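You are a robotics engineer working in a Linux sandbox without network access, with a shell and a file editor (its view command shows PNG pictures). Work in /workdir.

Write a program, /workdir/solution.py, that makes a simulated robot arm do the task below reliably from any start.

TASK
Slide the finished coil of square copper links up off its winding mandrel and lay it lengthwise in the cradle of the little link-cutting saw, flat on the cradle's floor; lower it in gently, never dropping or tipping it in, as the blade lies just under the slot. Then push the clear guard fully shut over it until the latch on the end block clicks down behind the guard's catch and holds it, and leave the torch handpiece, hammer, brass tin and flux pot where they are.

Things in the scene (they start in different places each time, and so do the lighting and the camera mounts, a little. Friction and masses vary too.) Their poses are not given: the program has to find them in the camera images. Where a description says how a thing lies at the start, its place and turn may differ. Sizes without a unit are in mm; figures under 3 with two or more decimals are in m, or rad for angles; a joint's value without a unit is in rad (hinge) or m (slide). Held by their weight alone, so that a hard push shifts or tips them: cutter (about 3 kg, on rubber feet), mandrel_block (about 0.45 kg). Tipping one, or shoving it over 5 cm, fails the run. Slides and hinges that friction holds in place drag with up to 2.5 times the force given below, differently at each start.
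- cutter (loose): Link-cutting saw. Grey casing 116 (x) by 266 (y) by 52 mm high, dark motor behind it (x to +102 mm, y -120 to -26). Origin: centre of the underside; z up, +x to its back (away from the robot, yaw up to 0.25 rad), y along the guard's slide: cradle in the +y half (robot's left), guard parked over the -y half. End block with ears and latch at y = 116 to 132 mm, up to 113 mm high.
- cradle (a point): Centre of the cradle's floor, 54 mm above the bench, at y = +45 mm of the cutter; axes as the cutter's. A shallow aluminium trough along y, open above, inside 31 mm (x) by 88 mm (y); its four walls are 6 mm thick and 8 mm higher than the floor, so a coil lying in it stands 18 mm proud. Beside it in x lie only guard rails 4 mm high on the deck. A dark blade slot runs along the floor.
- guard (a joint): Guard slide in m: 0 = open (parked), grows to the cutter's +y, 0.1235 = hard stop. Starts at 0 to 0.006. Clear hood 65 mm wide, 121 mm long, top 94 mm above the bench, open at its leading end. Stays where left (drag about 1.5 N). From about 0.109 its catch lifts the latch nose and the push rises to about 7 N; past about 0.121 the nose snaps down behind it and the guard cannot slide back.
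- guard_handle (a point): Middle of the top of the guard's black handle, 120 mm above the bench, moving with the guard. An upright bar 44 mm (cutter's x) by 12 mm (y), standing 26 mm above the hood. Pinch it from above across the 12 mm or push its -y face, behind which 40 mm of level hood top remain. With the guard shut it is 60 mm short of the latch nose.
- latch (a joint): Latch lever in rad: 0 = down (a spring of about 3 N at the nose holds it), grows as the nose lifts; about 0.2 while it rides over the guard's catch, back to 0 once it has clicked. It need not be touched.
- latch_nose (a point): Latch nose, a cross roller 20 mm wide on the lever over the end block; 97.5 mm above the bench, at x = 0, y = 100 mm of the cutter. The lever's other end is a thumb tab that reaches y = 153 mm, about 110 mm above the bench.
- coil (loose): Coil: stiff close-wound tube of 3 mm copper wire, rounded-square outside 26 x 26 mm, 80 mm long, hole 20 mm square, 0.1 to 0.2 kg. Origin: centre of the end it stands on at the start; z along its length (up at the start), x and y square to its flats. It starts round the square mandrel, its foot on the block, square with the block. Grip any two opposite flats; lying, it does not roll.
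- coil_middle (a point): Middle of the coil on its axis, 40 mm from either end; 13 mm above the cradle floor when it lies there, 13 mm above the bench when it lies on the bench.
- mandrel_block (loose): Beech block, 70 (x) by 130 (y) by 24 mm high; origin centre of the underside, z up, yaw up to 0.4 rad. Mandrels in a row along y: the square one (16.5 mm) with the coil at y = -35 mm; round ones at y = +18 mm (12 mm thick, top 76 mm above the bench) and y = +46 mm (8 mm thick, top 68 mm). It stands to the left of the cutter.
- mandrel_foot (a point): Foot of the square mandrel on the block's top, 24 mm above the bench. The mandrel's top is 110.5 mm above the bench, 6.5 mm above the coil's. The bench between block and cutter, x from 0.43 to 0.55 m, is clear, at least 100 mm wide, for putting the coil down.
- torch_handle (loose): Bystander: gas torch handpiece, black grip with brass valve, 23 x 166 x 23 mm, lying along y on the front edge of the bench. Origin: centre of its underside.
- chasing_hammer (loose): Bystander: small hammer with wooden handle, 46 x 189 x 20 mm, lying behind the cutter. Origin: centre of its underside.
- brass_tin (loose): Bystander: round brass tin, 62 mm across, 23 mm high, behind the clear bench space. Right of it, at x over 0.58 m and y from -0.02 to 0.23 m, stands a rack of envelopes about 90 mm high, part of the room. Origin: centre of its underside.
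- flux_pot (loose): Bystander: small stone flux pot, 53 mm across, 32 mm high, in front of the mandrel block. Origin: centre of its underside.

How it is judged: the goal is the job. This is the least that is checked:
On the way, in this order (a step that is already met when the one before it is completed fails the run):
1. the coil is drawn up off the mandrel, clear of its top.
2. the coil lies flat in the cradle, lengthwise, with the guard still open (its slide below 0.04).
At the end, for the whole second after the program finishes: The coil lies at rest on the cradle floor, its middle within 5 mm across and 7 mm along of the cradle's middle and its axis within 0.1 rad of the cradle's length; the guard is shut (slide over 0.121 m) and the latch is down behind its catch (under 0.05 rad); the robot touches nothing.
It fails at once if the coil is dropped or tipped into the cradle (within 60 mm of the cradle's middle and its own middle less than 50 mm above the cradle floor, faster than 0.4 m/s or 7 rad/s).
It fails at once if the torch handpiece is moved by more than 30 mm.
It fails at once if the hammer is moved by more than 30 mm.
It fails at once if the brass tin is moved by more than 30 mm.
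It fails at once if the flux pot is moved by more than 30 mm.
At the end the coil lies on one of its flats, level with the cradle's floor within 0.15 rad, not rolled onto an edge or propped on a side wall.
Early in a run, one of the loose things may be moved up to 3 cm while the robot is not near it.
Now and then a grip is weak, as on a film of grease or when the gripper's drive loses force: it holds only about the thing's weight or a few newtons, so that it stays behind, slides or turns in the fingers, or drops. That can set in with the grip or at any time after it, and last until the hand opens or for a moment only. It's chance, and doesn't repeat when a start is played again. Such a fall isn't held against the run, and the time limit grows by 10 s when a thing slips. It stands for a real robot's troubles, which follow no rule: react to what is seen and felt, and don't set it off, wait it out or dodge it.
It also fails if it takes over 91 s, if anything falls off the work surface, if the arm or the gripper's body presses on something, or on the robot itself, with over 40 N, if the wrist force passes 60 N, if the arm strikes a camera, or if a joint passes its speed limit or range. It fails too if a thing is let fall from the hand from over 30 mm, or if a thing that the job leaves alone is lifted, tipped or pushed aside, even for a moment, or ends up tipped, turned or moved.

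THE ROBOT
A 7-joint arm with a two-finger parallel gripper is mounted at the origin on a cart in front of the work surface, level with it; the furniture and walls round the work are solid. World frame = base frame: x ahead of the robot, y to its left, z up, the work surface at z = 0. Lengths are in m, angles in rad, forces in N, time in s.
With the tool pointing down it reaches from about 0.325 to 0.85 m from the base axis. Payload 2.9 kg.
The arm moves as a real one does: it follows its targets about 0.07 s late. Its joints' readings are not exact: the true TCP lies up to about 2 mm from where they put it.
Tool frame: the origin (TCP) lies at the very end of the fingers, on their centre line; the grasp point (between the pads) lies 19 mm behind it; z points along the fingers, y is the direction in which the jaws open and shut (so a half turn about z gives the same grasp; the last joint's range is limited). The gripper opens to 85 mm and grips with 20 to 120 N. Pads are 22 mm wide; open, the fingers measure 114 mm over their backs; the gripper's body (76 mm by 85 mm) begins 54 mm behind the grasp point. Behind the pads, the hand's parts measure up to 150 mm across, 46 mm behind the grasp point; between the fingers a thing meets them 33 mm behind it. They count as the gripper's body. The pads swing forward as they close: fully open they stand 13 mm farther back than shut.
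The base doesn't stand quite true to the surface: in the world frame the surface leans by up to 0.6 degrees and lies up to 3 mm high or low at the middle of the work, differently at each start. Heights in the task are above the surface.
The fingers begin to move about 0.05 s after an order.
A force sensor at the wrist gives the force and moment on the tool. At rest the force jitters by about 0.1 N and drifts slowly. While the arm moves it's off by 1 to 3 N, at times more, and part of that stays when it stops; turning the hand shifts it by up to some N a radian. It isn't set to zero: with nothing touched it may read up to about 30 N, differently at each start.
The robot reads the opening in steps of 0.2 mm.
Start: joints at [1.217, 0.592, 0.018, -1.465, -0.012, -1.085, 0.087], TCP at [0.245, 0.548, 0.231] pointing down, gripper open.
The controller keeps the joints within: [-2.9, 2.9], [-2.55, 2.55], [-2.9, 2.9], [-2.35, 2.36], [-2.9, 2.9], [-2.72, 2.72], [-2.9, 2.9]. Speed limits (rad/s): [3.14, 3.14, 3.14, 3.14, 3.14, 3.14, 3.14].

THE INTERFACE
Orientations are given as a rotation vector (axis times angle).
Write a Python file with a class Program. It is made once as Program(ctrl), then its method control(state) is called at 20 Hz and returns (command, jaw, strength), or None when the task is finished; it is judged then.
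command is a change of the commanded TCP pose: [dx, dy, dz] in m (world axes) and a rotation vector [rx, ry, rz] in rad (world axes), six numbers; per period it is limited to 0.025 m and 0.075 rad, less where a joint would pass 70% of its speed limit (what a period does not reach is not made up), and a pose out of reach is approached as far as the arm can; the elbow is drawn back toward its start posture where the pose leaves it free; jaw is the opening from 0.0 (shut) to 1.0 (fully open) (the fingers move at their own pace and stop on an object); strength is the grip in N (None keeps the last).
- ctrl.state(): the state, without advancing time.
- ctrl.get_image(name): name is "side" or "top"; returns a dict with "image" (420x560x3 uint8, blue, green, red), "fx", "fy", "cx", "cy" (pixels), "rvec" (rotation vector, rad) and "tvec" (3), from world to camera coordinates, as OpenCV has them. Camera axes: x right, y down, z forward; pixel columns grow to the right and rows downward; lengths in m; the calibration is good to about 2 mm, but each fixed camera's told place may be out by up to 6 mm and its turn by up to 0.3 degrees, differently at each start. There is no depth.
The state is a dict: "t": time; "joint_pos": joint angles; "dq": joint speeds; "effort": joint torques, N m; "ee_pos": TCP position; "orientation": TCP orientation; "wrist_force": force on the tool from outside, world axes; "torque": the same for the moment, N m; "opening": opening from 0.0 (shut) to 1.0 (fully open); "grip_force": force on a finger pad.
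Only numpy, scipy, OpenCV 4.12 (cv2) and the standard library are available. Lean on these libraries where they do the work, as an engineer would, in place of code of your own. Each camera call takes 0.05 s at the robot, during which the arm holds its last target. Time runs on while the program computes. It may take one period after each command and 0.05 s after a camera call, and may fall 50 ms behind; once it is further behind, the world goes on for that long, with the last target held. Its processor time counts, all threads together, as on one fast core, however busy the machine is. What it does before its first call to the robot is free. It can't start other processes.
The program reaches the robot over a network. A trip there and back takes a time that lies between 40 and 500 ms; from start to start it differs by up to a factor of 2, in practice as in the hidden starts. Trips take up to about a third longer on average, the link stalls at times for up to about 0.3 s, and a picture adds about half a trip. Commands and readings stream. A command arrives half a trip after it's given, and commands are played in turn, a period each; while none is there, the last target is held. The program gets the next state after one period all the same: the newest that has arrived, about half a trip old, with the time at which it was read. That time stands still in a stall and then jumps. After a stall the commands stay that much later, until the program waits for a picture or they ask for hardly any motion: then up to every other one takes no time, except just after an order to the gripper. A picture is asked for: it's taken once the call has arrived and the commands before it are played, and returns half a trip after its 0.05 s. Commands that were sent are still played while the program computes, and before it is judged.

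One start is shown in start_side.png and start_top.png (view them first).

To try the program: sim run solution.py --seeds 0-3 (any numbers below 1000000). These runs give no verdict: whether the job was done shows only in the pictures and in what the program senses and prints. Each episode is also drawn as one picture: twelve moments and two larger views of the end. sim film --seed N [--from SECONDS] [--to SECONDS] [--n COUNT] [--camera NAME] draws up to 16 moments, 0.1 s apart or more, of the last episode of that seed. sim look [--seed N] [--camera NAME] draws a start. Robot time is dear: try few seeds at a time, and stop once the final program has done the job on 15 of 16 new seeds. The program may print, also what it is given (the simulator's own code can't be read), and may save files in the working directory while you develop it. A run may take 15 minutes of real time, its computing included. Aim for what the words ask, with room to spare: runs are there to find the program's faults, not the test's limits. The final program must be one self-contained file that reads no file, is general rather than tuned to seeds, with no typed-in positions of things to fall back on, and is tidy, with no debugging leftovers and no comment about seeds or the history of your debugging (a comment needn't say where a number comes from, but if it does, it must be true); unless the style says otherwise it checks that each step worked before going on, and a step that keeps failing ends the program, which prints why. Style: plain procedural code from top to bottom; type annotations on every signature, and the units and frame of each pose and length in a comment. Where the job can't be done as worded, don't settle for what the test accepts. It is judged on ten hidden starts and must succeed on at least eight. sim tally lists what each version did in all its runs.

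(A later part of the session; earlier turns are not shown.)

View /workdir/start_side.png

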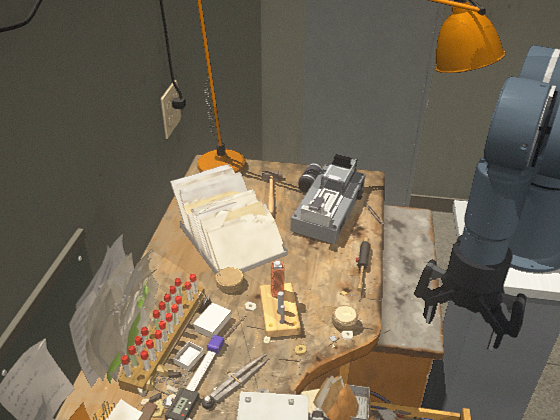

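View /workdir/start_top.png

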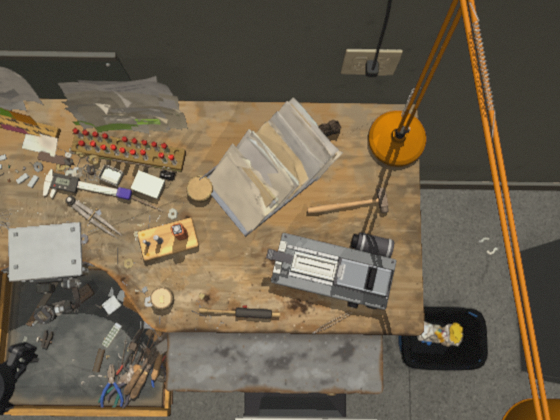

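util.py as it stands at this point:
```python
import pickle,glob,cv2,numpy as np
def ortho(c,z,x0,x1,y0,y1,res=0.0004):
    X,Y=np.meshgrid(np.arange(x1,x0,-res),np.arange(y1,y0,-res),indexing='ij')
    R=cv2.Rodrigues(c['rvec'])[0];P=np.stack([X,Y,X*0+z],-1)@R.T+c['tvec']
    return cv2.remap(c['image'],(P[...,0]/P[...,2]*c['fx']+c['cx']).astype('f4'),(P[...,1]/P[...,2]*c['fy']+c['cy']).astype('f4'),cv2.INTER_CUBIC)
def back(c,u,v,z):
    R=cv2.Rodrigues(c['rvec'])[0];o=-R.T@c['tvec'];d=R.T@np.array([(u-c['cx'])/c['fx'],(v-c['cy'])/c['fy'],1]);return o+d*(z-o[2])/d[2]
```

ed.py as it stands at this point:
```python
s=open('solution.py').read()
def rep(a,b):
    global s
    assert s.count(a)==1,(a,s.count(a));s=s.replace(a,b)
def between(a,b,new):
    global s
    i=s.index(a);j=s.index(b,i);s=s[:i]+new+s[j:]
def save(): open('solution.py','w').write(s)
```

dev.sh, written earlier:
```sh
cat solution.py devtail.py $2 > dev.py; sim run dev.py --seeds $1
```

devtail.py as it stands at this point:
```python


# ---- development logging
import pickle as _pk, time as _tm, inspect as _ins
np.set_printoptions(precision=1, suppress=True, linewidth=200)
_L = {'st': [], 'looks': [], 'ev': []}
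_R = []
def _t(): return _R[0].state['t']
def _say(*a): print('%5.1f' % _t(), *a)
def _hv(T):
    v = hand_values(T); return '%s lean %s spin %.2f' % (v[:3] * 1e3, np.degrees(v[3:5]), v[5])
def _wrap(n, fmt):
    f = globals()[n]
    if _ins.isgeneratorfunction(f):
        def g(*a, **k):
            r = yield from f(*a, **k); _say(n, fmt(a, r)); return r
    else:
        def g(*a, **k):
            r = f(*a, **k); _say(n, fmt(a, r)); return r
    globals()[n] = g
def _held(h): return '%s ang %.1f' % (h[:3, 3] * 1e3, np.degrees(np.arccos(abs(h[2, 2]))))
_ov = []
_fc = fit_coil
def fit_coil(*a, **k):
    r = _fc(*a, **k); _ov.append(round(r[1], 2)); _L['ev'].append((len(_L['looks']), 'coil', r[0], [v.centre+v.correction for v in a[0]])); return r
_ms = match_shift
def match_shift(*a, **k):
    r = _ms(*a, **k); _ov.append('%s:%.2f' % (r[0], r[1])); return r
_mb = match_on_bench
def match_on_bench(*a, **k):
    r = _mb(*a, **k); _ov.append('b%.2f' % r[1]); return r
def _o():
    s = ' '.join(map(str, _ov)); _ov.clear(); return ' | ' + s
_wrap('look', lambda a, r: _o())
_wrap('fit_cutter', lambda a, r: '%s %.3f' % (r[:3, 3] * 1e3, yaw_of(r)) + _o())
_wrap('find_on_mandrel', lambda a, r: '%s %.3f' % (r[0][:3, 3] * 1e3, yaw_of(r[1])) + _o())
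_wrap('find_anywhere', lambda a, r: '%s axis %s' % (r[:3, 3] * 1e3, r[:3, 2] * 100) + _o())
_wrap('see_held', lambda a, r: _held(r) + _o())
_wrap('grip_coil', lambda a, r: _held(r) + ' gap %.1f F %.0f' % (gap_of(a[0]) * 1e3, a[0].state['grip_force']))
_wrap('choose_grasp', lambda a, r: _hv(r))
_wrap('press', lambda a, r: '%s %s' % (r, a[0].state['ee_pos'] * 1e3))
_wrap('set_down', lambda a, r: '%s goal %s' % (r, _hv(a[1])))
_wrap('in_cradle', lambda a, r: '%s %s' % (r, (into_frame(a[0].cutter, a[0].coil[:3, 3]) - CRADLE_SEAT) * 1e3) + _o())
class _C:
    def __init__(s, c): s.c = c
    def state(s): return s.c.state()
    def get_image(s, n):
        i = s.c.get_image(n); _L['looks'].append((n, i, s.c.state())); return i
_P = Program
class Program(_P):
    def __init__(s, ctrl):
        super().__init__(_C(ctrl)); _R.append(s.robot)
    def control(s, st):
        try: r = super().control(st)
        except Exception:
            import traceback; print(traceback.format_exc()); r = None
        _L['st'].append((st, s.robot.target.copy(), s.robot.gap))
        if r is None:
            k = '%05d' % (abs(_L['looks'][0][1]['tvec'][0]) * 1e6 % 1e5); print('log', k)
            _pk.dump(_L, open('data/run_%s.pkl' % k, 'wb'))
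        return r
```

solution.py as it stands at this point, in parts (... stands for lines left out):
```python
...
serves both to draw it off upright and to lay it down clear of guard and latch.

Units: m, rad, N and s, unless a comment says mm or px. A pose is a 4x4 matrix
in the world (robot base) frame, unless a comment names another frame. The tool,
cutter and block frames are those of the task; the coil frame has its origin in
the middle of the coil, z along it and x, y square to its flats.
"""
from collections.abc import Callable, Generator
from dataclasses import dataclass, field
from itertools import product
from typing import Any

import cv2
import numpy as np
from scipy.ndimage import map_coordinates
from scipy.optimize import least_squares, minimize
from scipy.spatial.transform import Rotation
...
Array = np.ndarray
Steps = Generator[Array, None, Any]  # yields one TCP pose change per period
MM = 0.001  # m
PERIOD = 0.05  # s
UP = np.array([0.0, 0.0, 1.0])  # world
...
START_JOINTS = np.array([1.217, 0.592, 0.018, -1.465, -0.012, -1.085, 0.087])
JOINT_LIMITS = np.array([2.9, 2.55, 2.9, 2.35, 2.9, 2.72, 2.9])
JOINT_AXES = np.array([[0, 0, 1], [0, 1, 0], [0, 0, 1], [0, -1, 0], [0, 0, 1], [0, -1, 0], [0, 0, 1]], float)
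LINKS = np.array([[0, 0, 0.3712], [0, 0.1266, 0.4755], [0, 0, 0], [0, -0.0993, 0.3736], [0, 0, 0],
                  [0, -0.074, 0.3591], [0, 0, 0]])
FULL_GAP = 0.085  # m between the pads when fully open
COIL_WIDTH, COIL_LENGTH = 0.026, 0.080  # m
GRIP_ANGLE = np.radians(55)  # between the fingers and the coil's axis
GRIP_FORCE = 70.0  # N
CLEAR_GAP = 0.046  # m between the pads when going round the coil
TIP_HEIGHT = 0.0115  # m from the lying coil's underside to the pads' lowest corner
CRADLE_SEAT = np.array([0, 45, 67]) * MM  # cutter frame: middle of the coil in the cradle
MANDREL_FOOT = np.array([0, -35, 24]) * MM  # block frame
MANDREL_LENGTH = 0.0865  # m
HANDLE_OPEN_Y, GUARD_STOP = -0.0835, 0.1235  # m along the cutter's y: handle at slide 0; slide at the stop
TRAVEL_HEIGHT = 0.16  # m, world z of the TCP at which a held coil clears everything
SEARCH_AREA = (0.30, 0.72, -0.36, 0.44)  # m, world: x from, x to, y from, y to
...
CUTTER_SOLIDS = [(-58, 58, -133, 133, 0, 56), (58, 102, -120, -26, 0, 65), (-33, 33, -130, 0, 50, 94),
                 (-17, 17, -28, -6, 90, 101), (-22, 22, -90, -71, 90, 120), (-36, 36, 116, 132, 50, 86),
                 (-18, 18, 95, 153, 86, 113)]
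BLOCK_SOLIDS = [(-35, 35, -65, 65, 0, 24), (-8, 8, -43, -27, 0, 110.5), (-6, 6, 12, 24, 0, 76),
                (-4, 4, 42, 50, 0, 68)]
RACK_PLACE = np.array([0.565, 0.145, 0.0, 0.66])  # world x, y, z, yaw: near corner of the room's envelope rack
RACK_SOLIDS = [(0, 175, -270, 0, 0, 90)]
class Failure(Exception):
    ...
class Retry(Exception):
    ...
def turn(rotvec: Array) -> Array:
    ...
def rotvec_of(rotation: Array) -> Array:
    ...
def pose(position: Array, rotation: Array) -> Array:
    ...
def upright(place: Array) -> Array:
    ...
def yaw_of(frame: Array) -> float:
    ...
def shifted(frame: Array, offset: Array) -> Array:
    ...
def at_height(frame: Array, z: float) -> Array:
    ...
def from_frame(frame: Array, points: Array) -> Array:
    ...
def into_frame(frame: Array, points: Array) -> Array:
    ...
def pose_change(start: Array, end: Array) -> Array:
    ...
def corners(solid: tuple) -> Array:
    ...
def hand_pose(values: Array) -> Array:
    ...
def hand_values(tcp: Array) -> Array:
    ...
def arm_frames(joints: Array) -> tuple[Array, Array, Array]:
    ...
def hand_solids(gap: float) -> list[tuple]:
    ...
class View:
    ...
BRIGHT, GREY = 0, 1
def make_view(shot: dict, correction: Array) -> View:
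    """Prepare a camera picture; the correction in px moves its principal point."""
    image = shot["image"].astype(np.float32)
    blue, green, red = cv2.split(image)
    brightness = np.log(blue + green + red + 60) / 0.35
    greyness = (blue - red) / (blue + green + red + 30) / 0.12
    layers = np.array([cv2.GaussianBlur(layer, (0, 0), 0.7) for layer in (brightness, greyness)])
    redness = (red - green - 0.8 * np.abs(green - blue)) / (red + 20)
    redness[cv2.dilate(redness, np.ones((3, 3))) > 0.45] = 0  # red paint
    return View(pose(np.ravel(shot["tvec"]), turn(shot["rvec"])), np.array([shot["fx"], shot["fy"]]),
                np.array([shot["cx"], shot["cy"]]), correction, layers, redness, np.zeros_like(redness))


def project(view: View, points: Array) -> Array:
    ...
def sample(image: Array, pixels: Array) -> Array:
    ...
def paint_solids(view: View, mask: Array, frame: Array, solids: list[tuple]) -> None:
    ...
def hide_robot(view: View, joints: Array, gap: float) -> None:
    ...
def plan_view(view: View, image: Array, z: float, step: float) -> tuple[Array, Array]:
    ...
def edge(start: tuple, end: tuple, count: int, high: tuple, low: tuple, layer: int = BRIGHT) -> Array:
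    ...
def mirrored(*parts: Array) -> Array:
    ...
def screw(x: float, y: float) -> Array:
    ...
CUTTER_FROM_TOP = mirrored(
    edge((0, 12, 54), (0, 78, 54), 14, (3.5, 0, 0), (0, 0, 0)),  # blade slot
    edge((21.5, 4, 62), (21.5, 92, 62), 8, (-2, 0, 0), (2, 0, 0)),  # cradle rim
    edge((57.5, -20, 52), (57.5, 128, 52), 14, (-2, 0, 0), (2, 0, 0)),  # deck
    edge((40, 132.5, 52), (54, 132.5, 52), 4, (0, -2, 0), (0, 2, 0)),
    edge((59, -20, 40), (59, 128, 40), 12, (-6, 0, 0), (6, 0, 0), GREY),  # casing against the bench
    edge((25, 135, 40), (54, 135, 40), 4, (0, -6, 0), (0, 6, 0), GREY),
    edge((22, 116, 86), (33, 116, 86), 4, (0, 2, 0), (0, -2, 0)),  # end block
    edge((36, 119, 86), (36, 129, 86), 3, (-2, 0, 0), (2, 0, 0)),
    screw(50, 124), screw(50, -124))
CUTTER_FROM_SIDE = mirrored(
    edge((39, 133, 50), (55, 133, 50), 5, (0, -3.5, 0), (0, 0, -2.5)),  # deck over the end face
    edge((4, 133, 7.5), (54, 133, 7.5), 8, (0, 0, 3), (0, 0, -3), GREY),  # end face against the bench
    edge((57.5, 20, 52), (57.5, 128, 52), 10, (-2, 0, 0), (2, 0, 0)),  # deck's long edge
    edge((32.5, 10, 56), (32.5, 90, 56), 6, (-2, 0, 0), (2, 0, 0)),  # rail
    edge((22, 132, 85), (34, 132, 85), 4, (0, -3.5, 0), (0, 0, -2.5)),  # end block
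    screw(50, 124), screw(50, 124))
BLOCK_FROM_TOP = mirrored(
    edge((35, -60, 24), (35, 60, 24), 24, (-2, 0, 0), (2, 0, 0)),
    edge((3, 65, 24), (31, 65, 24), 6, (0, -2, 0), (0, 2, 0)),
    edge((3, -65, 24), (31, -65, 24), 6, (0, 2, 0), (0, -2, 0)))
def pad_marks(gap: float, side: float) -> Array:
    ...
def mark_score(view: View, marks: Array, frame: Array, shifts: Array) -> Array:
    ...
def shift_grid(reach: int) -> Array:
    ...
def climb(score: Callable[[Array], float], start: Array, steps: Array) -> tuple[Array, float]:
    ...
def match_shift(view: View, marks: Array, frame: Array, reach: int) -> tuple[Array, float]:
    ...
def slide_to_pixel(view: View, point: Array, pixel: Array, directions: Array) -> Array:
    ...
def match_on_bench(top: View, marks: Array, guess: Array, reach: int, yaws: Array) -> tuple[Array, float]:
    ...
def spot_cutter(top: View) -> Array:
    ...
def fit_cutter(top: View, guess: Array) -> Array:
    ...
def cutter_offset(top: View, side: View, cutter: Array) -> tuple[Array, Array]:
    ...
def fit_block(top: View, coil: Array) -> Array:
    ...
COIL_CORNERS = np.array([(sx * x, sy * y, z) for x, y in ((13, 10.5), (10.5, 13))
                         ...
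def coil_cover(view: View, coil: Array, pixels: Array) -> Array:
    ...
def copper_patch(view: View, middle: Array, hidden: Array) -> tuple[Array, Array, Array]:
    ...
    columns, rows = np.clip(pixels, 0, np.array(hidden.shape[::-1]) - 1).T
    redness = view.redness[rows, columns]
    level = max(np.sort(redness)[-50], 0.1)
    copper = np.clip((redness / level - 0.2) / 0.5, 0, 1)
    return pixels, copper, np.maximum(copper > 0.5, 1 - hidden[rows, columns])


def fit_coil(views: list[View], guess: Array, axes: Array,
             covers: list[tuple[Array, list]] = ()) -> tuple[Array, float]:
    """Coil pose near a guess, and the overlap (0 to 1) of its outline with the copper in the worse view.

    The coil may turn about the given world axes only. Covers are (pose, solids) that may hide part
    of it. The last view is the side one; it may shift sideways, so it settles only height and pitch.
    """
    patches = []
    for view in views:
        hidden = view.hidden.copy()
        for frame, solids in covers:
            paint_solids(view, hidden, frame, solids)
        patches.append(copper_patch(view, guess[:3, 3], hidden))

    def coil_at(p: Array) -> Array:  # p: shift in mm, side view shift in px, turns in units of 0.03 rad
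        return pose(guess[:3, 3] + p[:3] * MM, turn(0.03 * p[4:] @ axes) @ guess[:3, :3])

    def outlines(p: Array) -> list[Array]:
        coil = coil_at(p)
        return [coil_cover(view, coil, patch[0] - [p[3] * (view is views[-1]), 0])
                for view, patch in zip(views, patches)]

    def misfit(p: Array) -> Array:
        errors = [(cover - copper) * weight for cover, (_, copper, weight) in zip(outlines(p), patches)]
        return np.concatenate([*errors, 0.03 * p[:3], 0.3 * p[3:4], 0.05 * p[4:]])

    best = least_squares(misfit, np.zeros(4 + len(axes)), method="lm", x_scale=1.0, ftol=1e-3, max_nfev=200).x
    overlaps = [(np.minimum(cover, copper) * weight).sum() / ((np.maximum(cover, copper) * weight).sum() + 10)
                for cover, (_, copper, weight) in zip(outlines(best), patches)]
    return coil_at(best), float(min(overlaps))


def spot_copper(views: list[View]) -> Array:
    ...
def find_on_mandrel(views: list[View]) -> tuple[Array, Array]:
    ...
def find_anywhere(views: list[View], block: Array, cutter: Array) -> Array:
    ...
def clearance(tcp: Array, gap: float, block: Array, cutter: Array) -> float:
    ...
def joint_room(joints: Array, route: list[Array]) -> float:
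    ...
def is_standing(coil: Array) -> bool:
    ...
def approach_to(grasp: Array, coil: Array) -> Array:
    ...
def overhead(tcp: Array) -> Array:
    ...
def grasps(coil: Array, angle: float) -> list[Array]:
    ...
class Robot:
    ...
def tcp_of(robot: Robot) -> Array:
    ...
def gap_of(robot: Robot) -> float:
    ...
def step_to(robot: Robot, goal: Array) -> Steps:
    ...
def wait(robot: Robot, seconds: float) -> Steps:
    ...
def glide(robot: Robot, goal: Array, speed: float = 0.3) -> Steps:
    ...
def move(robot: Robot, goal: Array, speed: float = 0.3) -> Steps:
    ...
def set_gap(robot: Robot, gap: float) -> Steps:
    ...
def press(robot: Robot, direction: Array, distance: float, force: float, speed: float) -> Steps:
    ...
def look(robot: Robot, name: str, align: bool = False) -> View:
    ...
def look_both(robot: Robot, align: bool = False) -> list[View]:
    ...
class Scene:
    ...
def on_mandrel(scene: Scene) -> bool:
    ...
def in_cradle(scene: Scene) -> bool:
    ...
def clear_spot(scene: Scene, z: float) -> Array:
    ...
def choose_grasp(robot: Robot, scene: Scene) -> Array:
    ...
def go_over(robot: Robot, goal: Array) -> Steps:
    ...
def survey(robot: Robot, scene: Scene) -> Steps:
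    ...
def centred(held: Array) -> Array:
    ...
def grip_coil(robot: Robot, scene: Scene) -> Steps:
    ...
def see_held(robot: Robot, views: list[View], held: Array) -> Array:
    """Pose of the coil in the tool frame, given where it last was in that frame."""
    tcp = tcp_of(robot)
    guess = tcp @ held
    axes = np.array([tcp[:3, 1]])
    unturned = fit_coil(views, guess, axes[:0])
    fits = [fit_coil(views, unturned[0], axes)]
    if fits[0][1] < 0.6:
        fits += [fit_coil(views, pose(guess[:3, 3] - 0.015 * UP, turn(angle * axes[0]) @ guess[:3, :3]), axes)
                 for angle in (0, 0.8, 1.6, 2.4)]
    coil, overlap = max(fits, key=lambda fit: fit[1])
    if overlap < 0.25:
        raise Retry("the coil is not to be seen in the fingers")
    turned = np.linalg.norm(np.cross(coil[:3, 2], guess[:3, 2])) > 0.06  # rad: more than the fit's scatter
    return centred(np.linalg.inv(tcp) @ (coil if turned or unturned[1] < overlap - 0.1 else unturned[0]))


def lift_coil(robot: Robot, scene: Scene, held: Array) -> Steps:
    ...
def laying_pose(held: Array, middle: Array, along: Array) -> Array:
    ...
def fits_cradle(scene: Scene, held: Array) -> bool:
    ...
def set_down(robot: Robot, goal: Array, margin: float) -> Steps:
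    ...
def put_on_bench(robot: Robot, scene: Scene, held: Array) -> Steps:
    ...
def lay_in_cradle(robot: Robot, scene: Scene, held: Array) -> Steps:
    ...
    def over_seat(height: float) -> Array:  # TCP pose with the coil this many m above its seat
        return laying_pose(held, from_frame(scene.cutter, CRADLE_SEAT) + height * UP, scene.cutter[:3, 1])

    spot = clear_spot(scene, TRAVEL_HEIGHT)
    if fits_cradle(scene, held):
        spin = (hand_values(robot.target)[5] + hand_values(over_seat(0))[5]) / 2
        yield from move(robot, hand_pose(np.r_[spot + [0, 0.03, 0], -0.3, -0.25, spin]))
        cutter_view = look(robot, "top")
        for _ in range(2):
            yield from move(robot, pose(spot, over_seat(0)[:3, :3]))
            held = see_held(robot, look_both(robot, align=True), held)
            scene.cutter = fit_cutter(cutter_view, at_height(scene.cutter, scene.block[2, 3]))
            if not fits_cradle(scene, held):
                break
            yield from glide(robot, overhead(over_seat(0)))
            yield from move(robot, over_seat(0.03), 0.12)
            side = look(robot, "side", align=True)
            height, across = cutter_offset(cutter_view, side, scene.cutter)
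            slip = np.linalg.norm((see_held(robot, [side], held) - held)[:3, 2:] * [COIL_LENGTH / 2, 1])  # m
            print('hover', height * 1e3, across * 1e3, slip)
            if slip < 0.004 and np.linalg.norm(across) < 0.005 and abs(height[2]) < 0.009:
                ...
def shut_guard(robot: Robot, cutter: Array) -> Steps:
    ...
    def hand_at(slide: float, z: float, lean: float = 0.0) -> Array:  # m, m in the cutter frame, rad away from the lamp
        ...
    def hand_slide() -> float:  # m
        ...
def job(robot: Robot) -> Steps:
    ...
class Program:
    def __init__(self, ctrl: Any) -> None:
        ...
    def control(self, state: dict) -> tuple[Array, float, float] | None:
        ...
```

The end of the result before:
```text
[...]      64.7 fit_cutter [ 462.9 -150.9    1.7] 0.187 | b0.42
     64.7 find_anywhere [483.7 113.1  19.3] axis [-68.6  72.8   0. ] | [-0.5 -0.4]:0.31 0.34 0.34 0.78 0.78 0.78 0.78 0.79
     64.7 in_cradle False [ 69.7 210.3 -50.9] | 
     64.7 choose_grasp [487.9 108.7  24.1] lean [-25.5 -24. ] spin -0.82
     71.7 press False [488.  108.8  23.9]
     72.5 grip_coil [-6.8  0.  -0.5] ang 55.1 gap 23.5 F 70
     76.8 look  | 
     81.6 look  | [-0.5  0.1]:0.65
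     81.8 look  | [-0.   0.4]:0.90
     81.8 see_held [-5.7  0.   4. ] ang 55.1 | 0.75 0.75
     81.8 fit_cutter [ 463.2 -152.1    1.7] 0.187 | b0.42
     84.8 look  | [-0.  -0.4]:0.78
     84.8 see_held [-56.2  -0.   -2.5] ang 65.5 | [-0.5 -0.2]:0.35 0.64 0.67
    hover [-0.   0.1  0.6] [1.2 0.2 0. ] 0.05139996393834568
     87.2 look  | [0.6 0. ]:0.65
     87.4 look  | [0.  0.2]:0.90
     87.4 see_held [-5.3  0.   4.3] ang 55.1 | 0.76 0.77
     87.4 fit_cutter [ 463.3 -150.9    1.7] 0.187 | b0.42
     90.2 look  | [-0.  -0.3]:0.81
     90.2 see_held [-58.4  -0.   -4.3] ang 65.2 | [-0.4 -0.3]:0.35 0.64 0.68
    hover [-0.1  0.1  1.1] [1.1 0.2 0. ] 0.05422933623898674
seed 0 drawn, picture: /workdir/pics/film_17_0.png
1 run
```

```bash
cd /workdir; python3 - <<'E'
s=open('devtail.py').read()
s=s.replace("        if r is None:\n","        if st['t'] > 89.5: r = None\n        if r is None:\n")
open('devtail.py','w').write(s)
E
sim film --seed 0 --from 11 --to 48 --n 16; ls pics
```

View /workdir/pics/film_17_0.png

```text
picture: /workdir/pics/part_0_0.png
film_16_0.png
film_17_0.png
film_3_0.png
look_1.png
part_0_0.png
```

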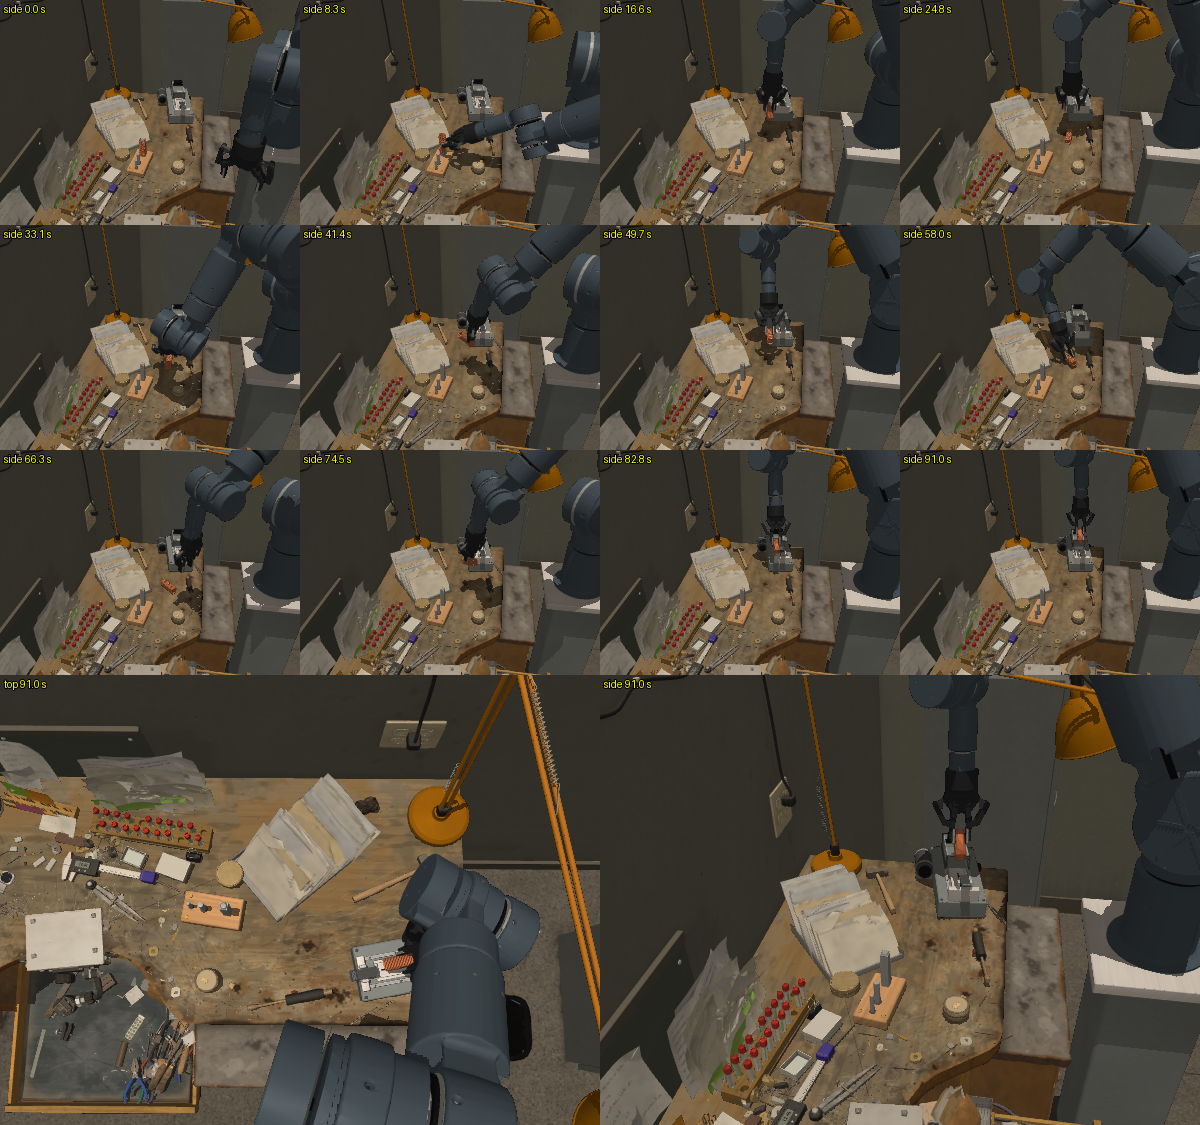

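```bash
cd /workdir; cat > t.py <<'E'
from util import *
import solution as S
np.set_printoptions(precision=2,suppress=True,linewidth=200)
L=pickle.load(open('data/run_94661.pkl','rb'));o=[]
for n,i,st in L['looks'][-2:]:
    v=S.make_view(i,np.zeros(2));tcp=S.pose(st['ee_pos'],S.turn(st['orientation']));s=S.into_frame(tcp,np.linalg.inv(v.camera)[:3,3])
    m=S.pad_marks(st['opening']*.085,np.sign(s[0]));sh,sc=S.match_shift(v,m,tcp,8);v.correction+=sh;S.hide_robot(v,st['joint_pos'],st['opening']*.085)
    c=S.project(v,tcp[:3,3]).astype(int)-25;Z=16
    im=cv2.resize(i['image'][c[1]:c[1]+50,c[0]:c[0]+50],None,fx=Z,fy=Z,interpolation=cv2.INTER_NEAREST)
    r=cv2.resize(cv2.cvtColor(np.clip(v.redness[c[1]:c[1]+50,c[0]:c[0]+50]*600+40,0,255).astype('u1'),8),None,fx=Z,fy=Z,interpolation=0)
    for p in S.project(v,S.from_frame(tcp,m[:,:3])): cv2.circle(im,np.int32((p-c+.5)*Z).tolist(),2,(0,255,0),-1)
    for p in S.project(v,S.from_frame(tcp,m[:,3:6])): cv2.circle(im,np.int32((p-c+.5)*Z).tolist(),2,(255,0,0),-1)
    for y in (-.016,.016): cv2.circle(im,np.int32((S.project(v,S.from_frame(tcp,np.array([.011*np.sign(s[0]),y,0])))-c+.5)*Z).tolist(),3,(0,0,255),-1)
    cv2.drawContours(r,cv2.findContours(cv2.resize(v.hidden[c[1]:c[1]+50,c[0]:c[0]+50],None,fx=Z,fy=Z,interpolation=0).astype('u1'),1,1)[0],-1,(255,0,0))
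    o.append(np.vstack([im,r]))
cv2.imwrite('z.png',np.hstack(o))
E
python3 t.py
```

View /workdir/z.png

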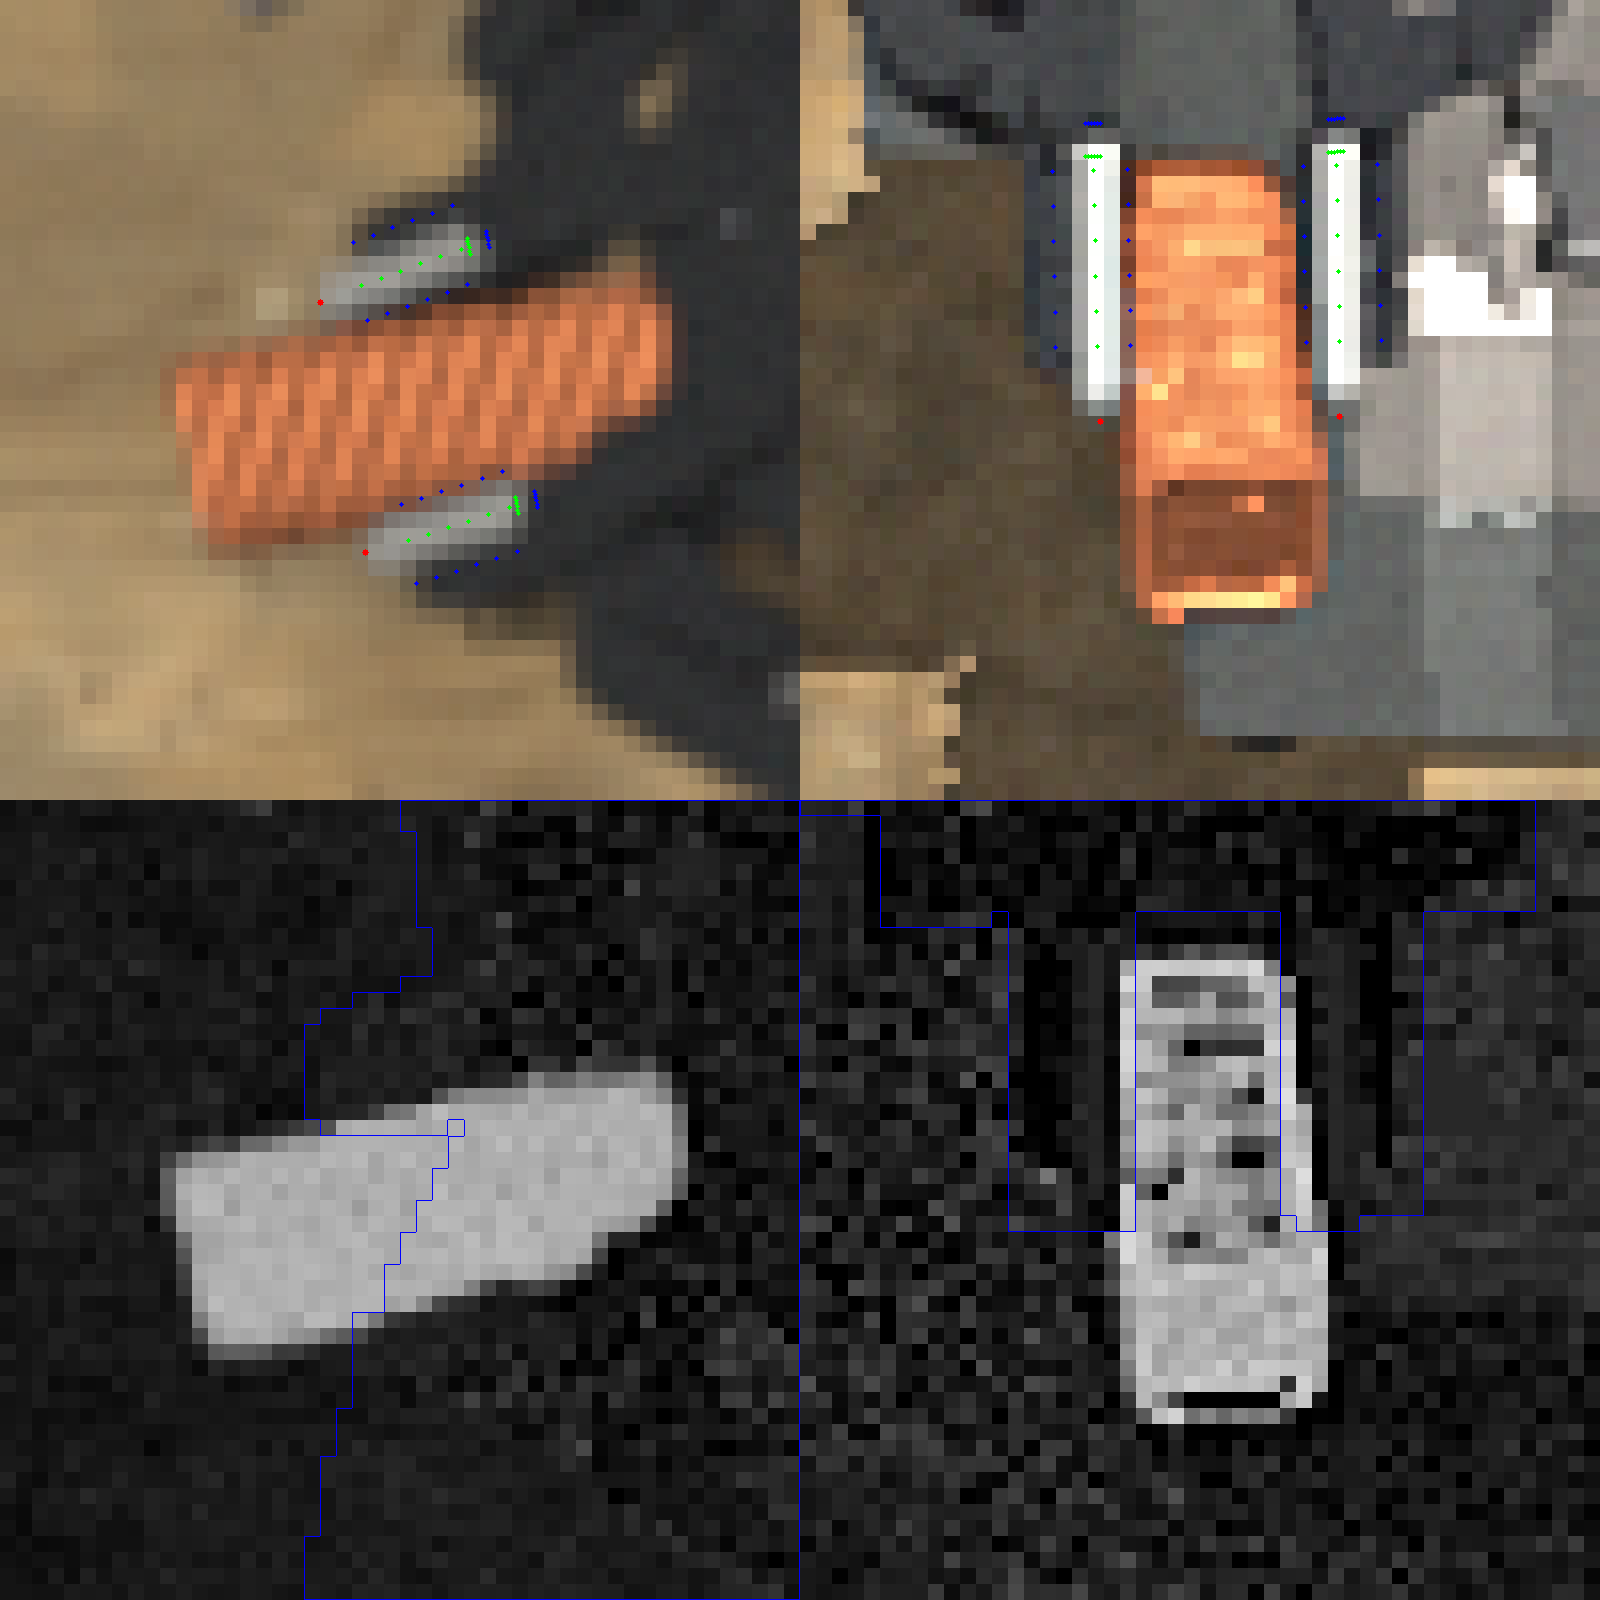

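```bash
cd /workdir; python3 - <<'E'
from ed import *
rep("""> 0.45] = 0  # red paint
""","""> 0.45] = 0  # red paint
    redness = cv2.morphologyEx(redness, cv2.MORPH_CLOSE, np.ones((3, 3)))  # fills overexposed glints
""")
save()
E
cat > t.py <<'E'
from util import *
import solution as S
np.set_printoptions(precision=2,suppress=True,linewidth=200)
L=pickle.load(open('data/run_94661.pkl','rb'))
class C:
    k=2
    def get_image(s,n): s.k+=1;return L['looks'][s.k-1][1]
    def state(s): return L['looks'][s.k-1][2]
rb=S.Robot(C());v=S.look_both(rb,True);coil,b=S.find_on_mandrel(v);print(rb.corrections)
st=[s for s,_,_ in L['st'] if s['t']>6.95][0];held=S.centred(np.linalg.inv(S.pose(st['ee_pos'],S.turn(st['orientation'])))@coil);print(held[:3,3]*1e3)
for k in range(2):
    v=S.look_both(rb,True);tcp=S.tcp_of(rb);print(rb.corrections)
    for ax in (np.zeros((0,3)),tcp[:3,1][None]):
        c,o=S.fit_coil(v,tcp@held,ax);h=np.linalg.inv(tcp)@c;print(h[:3,3]*1e3,np.degrees(np.arccos(abs(h[2,2]))),o)
E
python3 t.py
```

```text
{'top': array([-0.21, -1.71]), 'side': array([0.47, 2.71])}
[13.25  0.   -5.18]
{'top': array([-0.05, -1.7 ]), 'side': array([0.67, 2.6 ])}
[11.47 -0.44 -2.18] 55.127436464032925 0.7670982205277367
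[11.27 -0.34 -2.35] 56.080115196349006 0.7674610580699767
{'top': array([ 1.18, -2.26]), 'side': array([0.19, 3.67])}
[10.46 -0.41 -5.29] 55.12743646403293 0.8441097565361012
[10.76 -0.3  -4.7 ] 60.69987298927622 0.8733609146226021
```

```bash
cd /workdir; python3 - <<'E'
from ed import *
between("def fit_coil","    patches = []",'''def fit_coil(views: list[View], guess: Array, axes: Array, covers: Sequence[tuple[Array, list]] = (),
             directions: Array = np.eye(3)) -> tuple[Array, float]:
    """Coil pose near a guess, and the overlap (0 to 1) of its outline with the copper in the worse view.

    The coil may turn about the world axes and shift along the world directions given. Covers are
    (pose, solids) that may hide part of it. The last view is the side one; it may shift sideways,
    so it settles only height and pitch.
    """
''')
between("    def coil_at(p","    overlaps = [",'''    def coil_at(p: Array) -> Array:  # p: side view shift in px, shifts in mm, turns in units of 0.03 rad
        shift, turns = np.split(p[1:], [len(directions)])
        return pose(guess[:3, 3] + MM * shift @ directions, turn(0.03 * turns @ axes) @ guess[:3, :3])

    def outlines(p: Array) -> list[Array]:
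        coil = coil_at(p)
        return [coil_cover(view, coil, patch[0] - [p[0] * (view is views[-1]), 0])
                for view, patch in zip(views, patches)]

    def misfit(p: Array) -> Array:
        errors = [(cover - copper) * weight for cover, (_, copper, weight) in zip(outlines(p), patches)]
        return np.concatenate([*errors, 0.3 * p[:1], 0.04 * p[1:]])

    start = np.zeros(1 + len(directions) + len(axes))
    best = least_squares(misfit, start, method="lm", x_scale=1.0, ftol=1e-3, max_nfev=200).x
''')
rep("import Callable, Generator","import Callable, Generator, Sequence")
between("            slip = np.linalg","            print('hover'","""            expected = tcp_of(robot) @ held
            seen, overlap = fit_coil([side], expected, np.zeros((0, 3)), [(scene.cutter, CUTTER_SOLIDS[5:])], UP[None])
            slip = abs(seen[2, 3] - expected[2, 3])  # m
""")
rep("across * 1e3, slip)","across * 1e3, slip * 1e3, overlap)")
rep("if slip < 0.004 and","if slip < 0.004 and overlap > 0.5 and")
rep("> 0.06  # rad: more","> 0.12  # rad: more")
save()
E
bash dev.sh 0
```

```text
seed 0: ran (73.36 s, 1.43 s of it while the program computed)
  peaks (forces smoothed over 0.04 s; joint_speed as a share of its limit): {'wrist_N': 17.71, 'joint_speed': 0.69}
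  printed:
      0.2 look  | 
      0.5 look  | 
      0.5 find_on_mandrel [580.8 254.2  57.7] -0.144 | 0.51 b0.41 0.64 b0.42 0.64 b0.42
      0.5 fit_cutter [ 465.4 -138.     0. ] 0.186 | b0.43
      0.5 choose_grasp [576.  254.9  51.6] lean [ -7.9 -54.4] spin -0.14
      4.6 look  | [-0.3 -1.7]:0.69
      4.8 look  | [0.5 2.7]:0.47
      4.8 find_on_mandrel [575.5 252.3  65.7] -0.157 | 0.54 b0.33 0.7 b0.33 0.7 b0.33
      7.1 grip_coil [ 7.2 -0.  -0.1] ang 55.2 gap 23.9 F 73
     10.8 look  | [ 0.1 -0.1]:0.69
     11.1 look  | [ 0.4 -0.2]:0.46
     11.1 see_held [ 6.7 -0.   1.3] ang 55.2 | 0.74 0.74
     15.7 look  | 
     17.6 look  | [ 1.8 -0.5]:0.67
     17.8 look  | [-0.9  0.6]:0.90
     17.8 see_held [ 4.7 -0.  -2.5] ang 55.2 | 0.86 0.86
     17.8 fit_cutter [ 463.1 -150.9    1.7] 0.187 | b0.42
     23.7 press True [480.8 114.8  20. ]
     24.3 set_down True goal [481.3 114.8  15.4] lean [24.6 24.6] spin -0.79
     28.5 look  | 
     28.7 look  | 
     28.7 fit_cutter [ 463.1 -150.9    1.7] 0.187 | b0.42
     28.7 find_anywhere [484.4 112.5  17.9] axis [-68.3  73.    0. ] | [-0.1 -0.2]:0.31 0.34 0.35 0.83 0.2 0.83 0.83 0.84
     28.7 in_cradle False [ 69.9 209.8 -51.4] | 
     28.7 choose_grasp [488.5 108.1  22.7] lean [-25.6 -23.9] spin -0.82
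     35.4 press False [488.5 108.1  22. ]
     36.1 grip_coil [-6.7  0.  -0.5] ang 55.1 gap 23.7 F 71
     40.4 look  | 
     44.8 look  | [-0.4 -0. ]:0.66
     45.0 look  | [0.3 0.7]:0.90
     45.0 see_held [-5.5  0.   2. ] ang 55.1 | 0.87 0.87
     45.0 fit_cutter [ 463.  -151.9    1.7] 0.187 | b0.42
     48.1 look  | [ 0.2 -0.5]:0.77
    hover [-0.   0.1  0.6] [1.9 0.4 0. ] 2.2195665837805856 0.8673455341567406
     50.3 press True [ 456.9 -102.    78.9]
     50.9 set_down True goal [ 455.9 -103.9   74.1] lean [34.3  6.5] spin 1.76
     55.0 look  | [-0.8 -0.2]:0.35 0.87
     55.3 look  | 
     55.3 fit_cutter [ 462.9 -151.8    2.3] 0.188 | b0.34
     55.3 find_anywhere [ 451.4 -103.2   68.5] axis [ 19.7 -98.    0. ] | [-0.9  0. ]:0.29 0.44 0.43 0.78 0.78 0.78 0.78 0.79
     55.3 in_cradle True [-2.2  4.9 -0.8] | 
     60.4 press False [ 478.3 -232.9  110.9]
     66.2 press False [452.  -93.5 106.5]
    stop False 0.12986966554730087
     67.8 press True [ 457.2 -121.7  106.2]
    tug True 0.12715245205043343
     70.6 press False [452.2 -94.4 106.3]
    stop False 0.12892290834713682
    71.9 s: the coil is in the cradle and the guard is latched
    log 94661
seed 0 drawn, picture: /workdir/pics/film_18_0.png
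1 run
```

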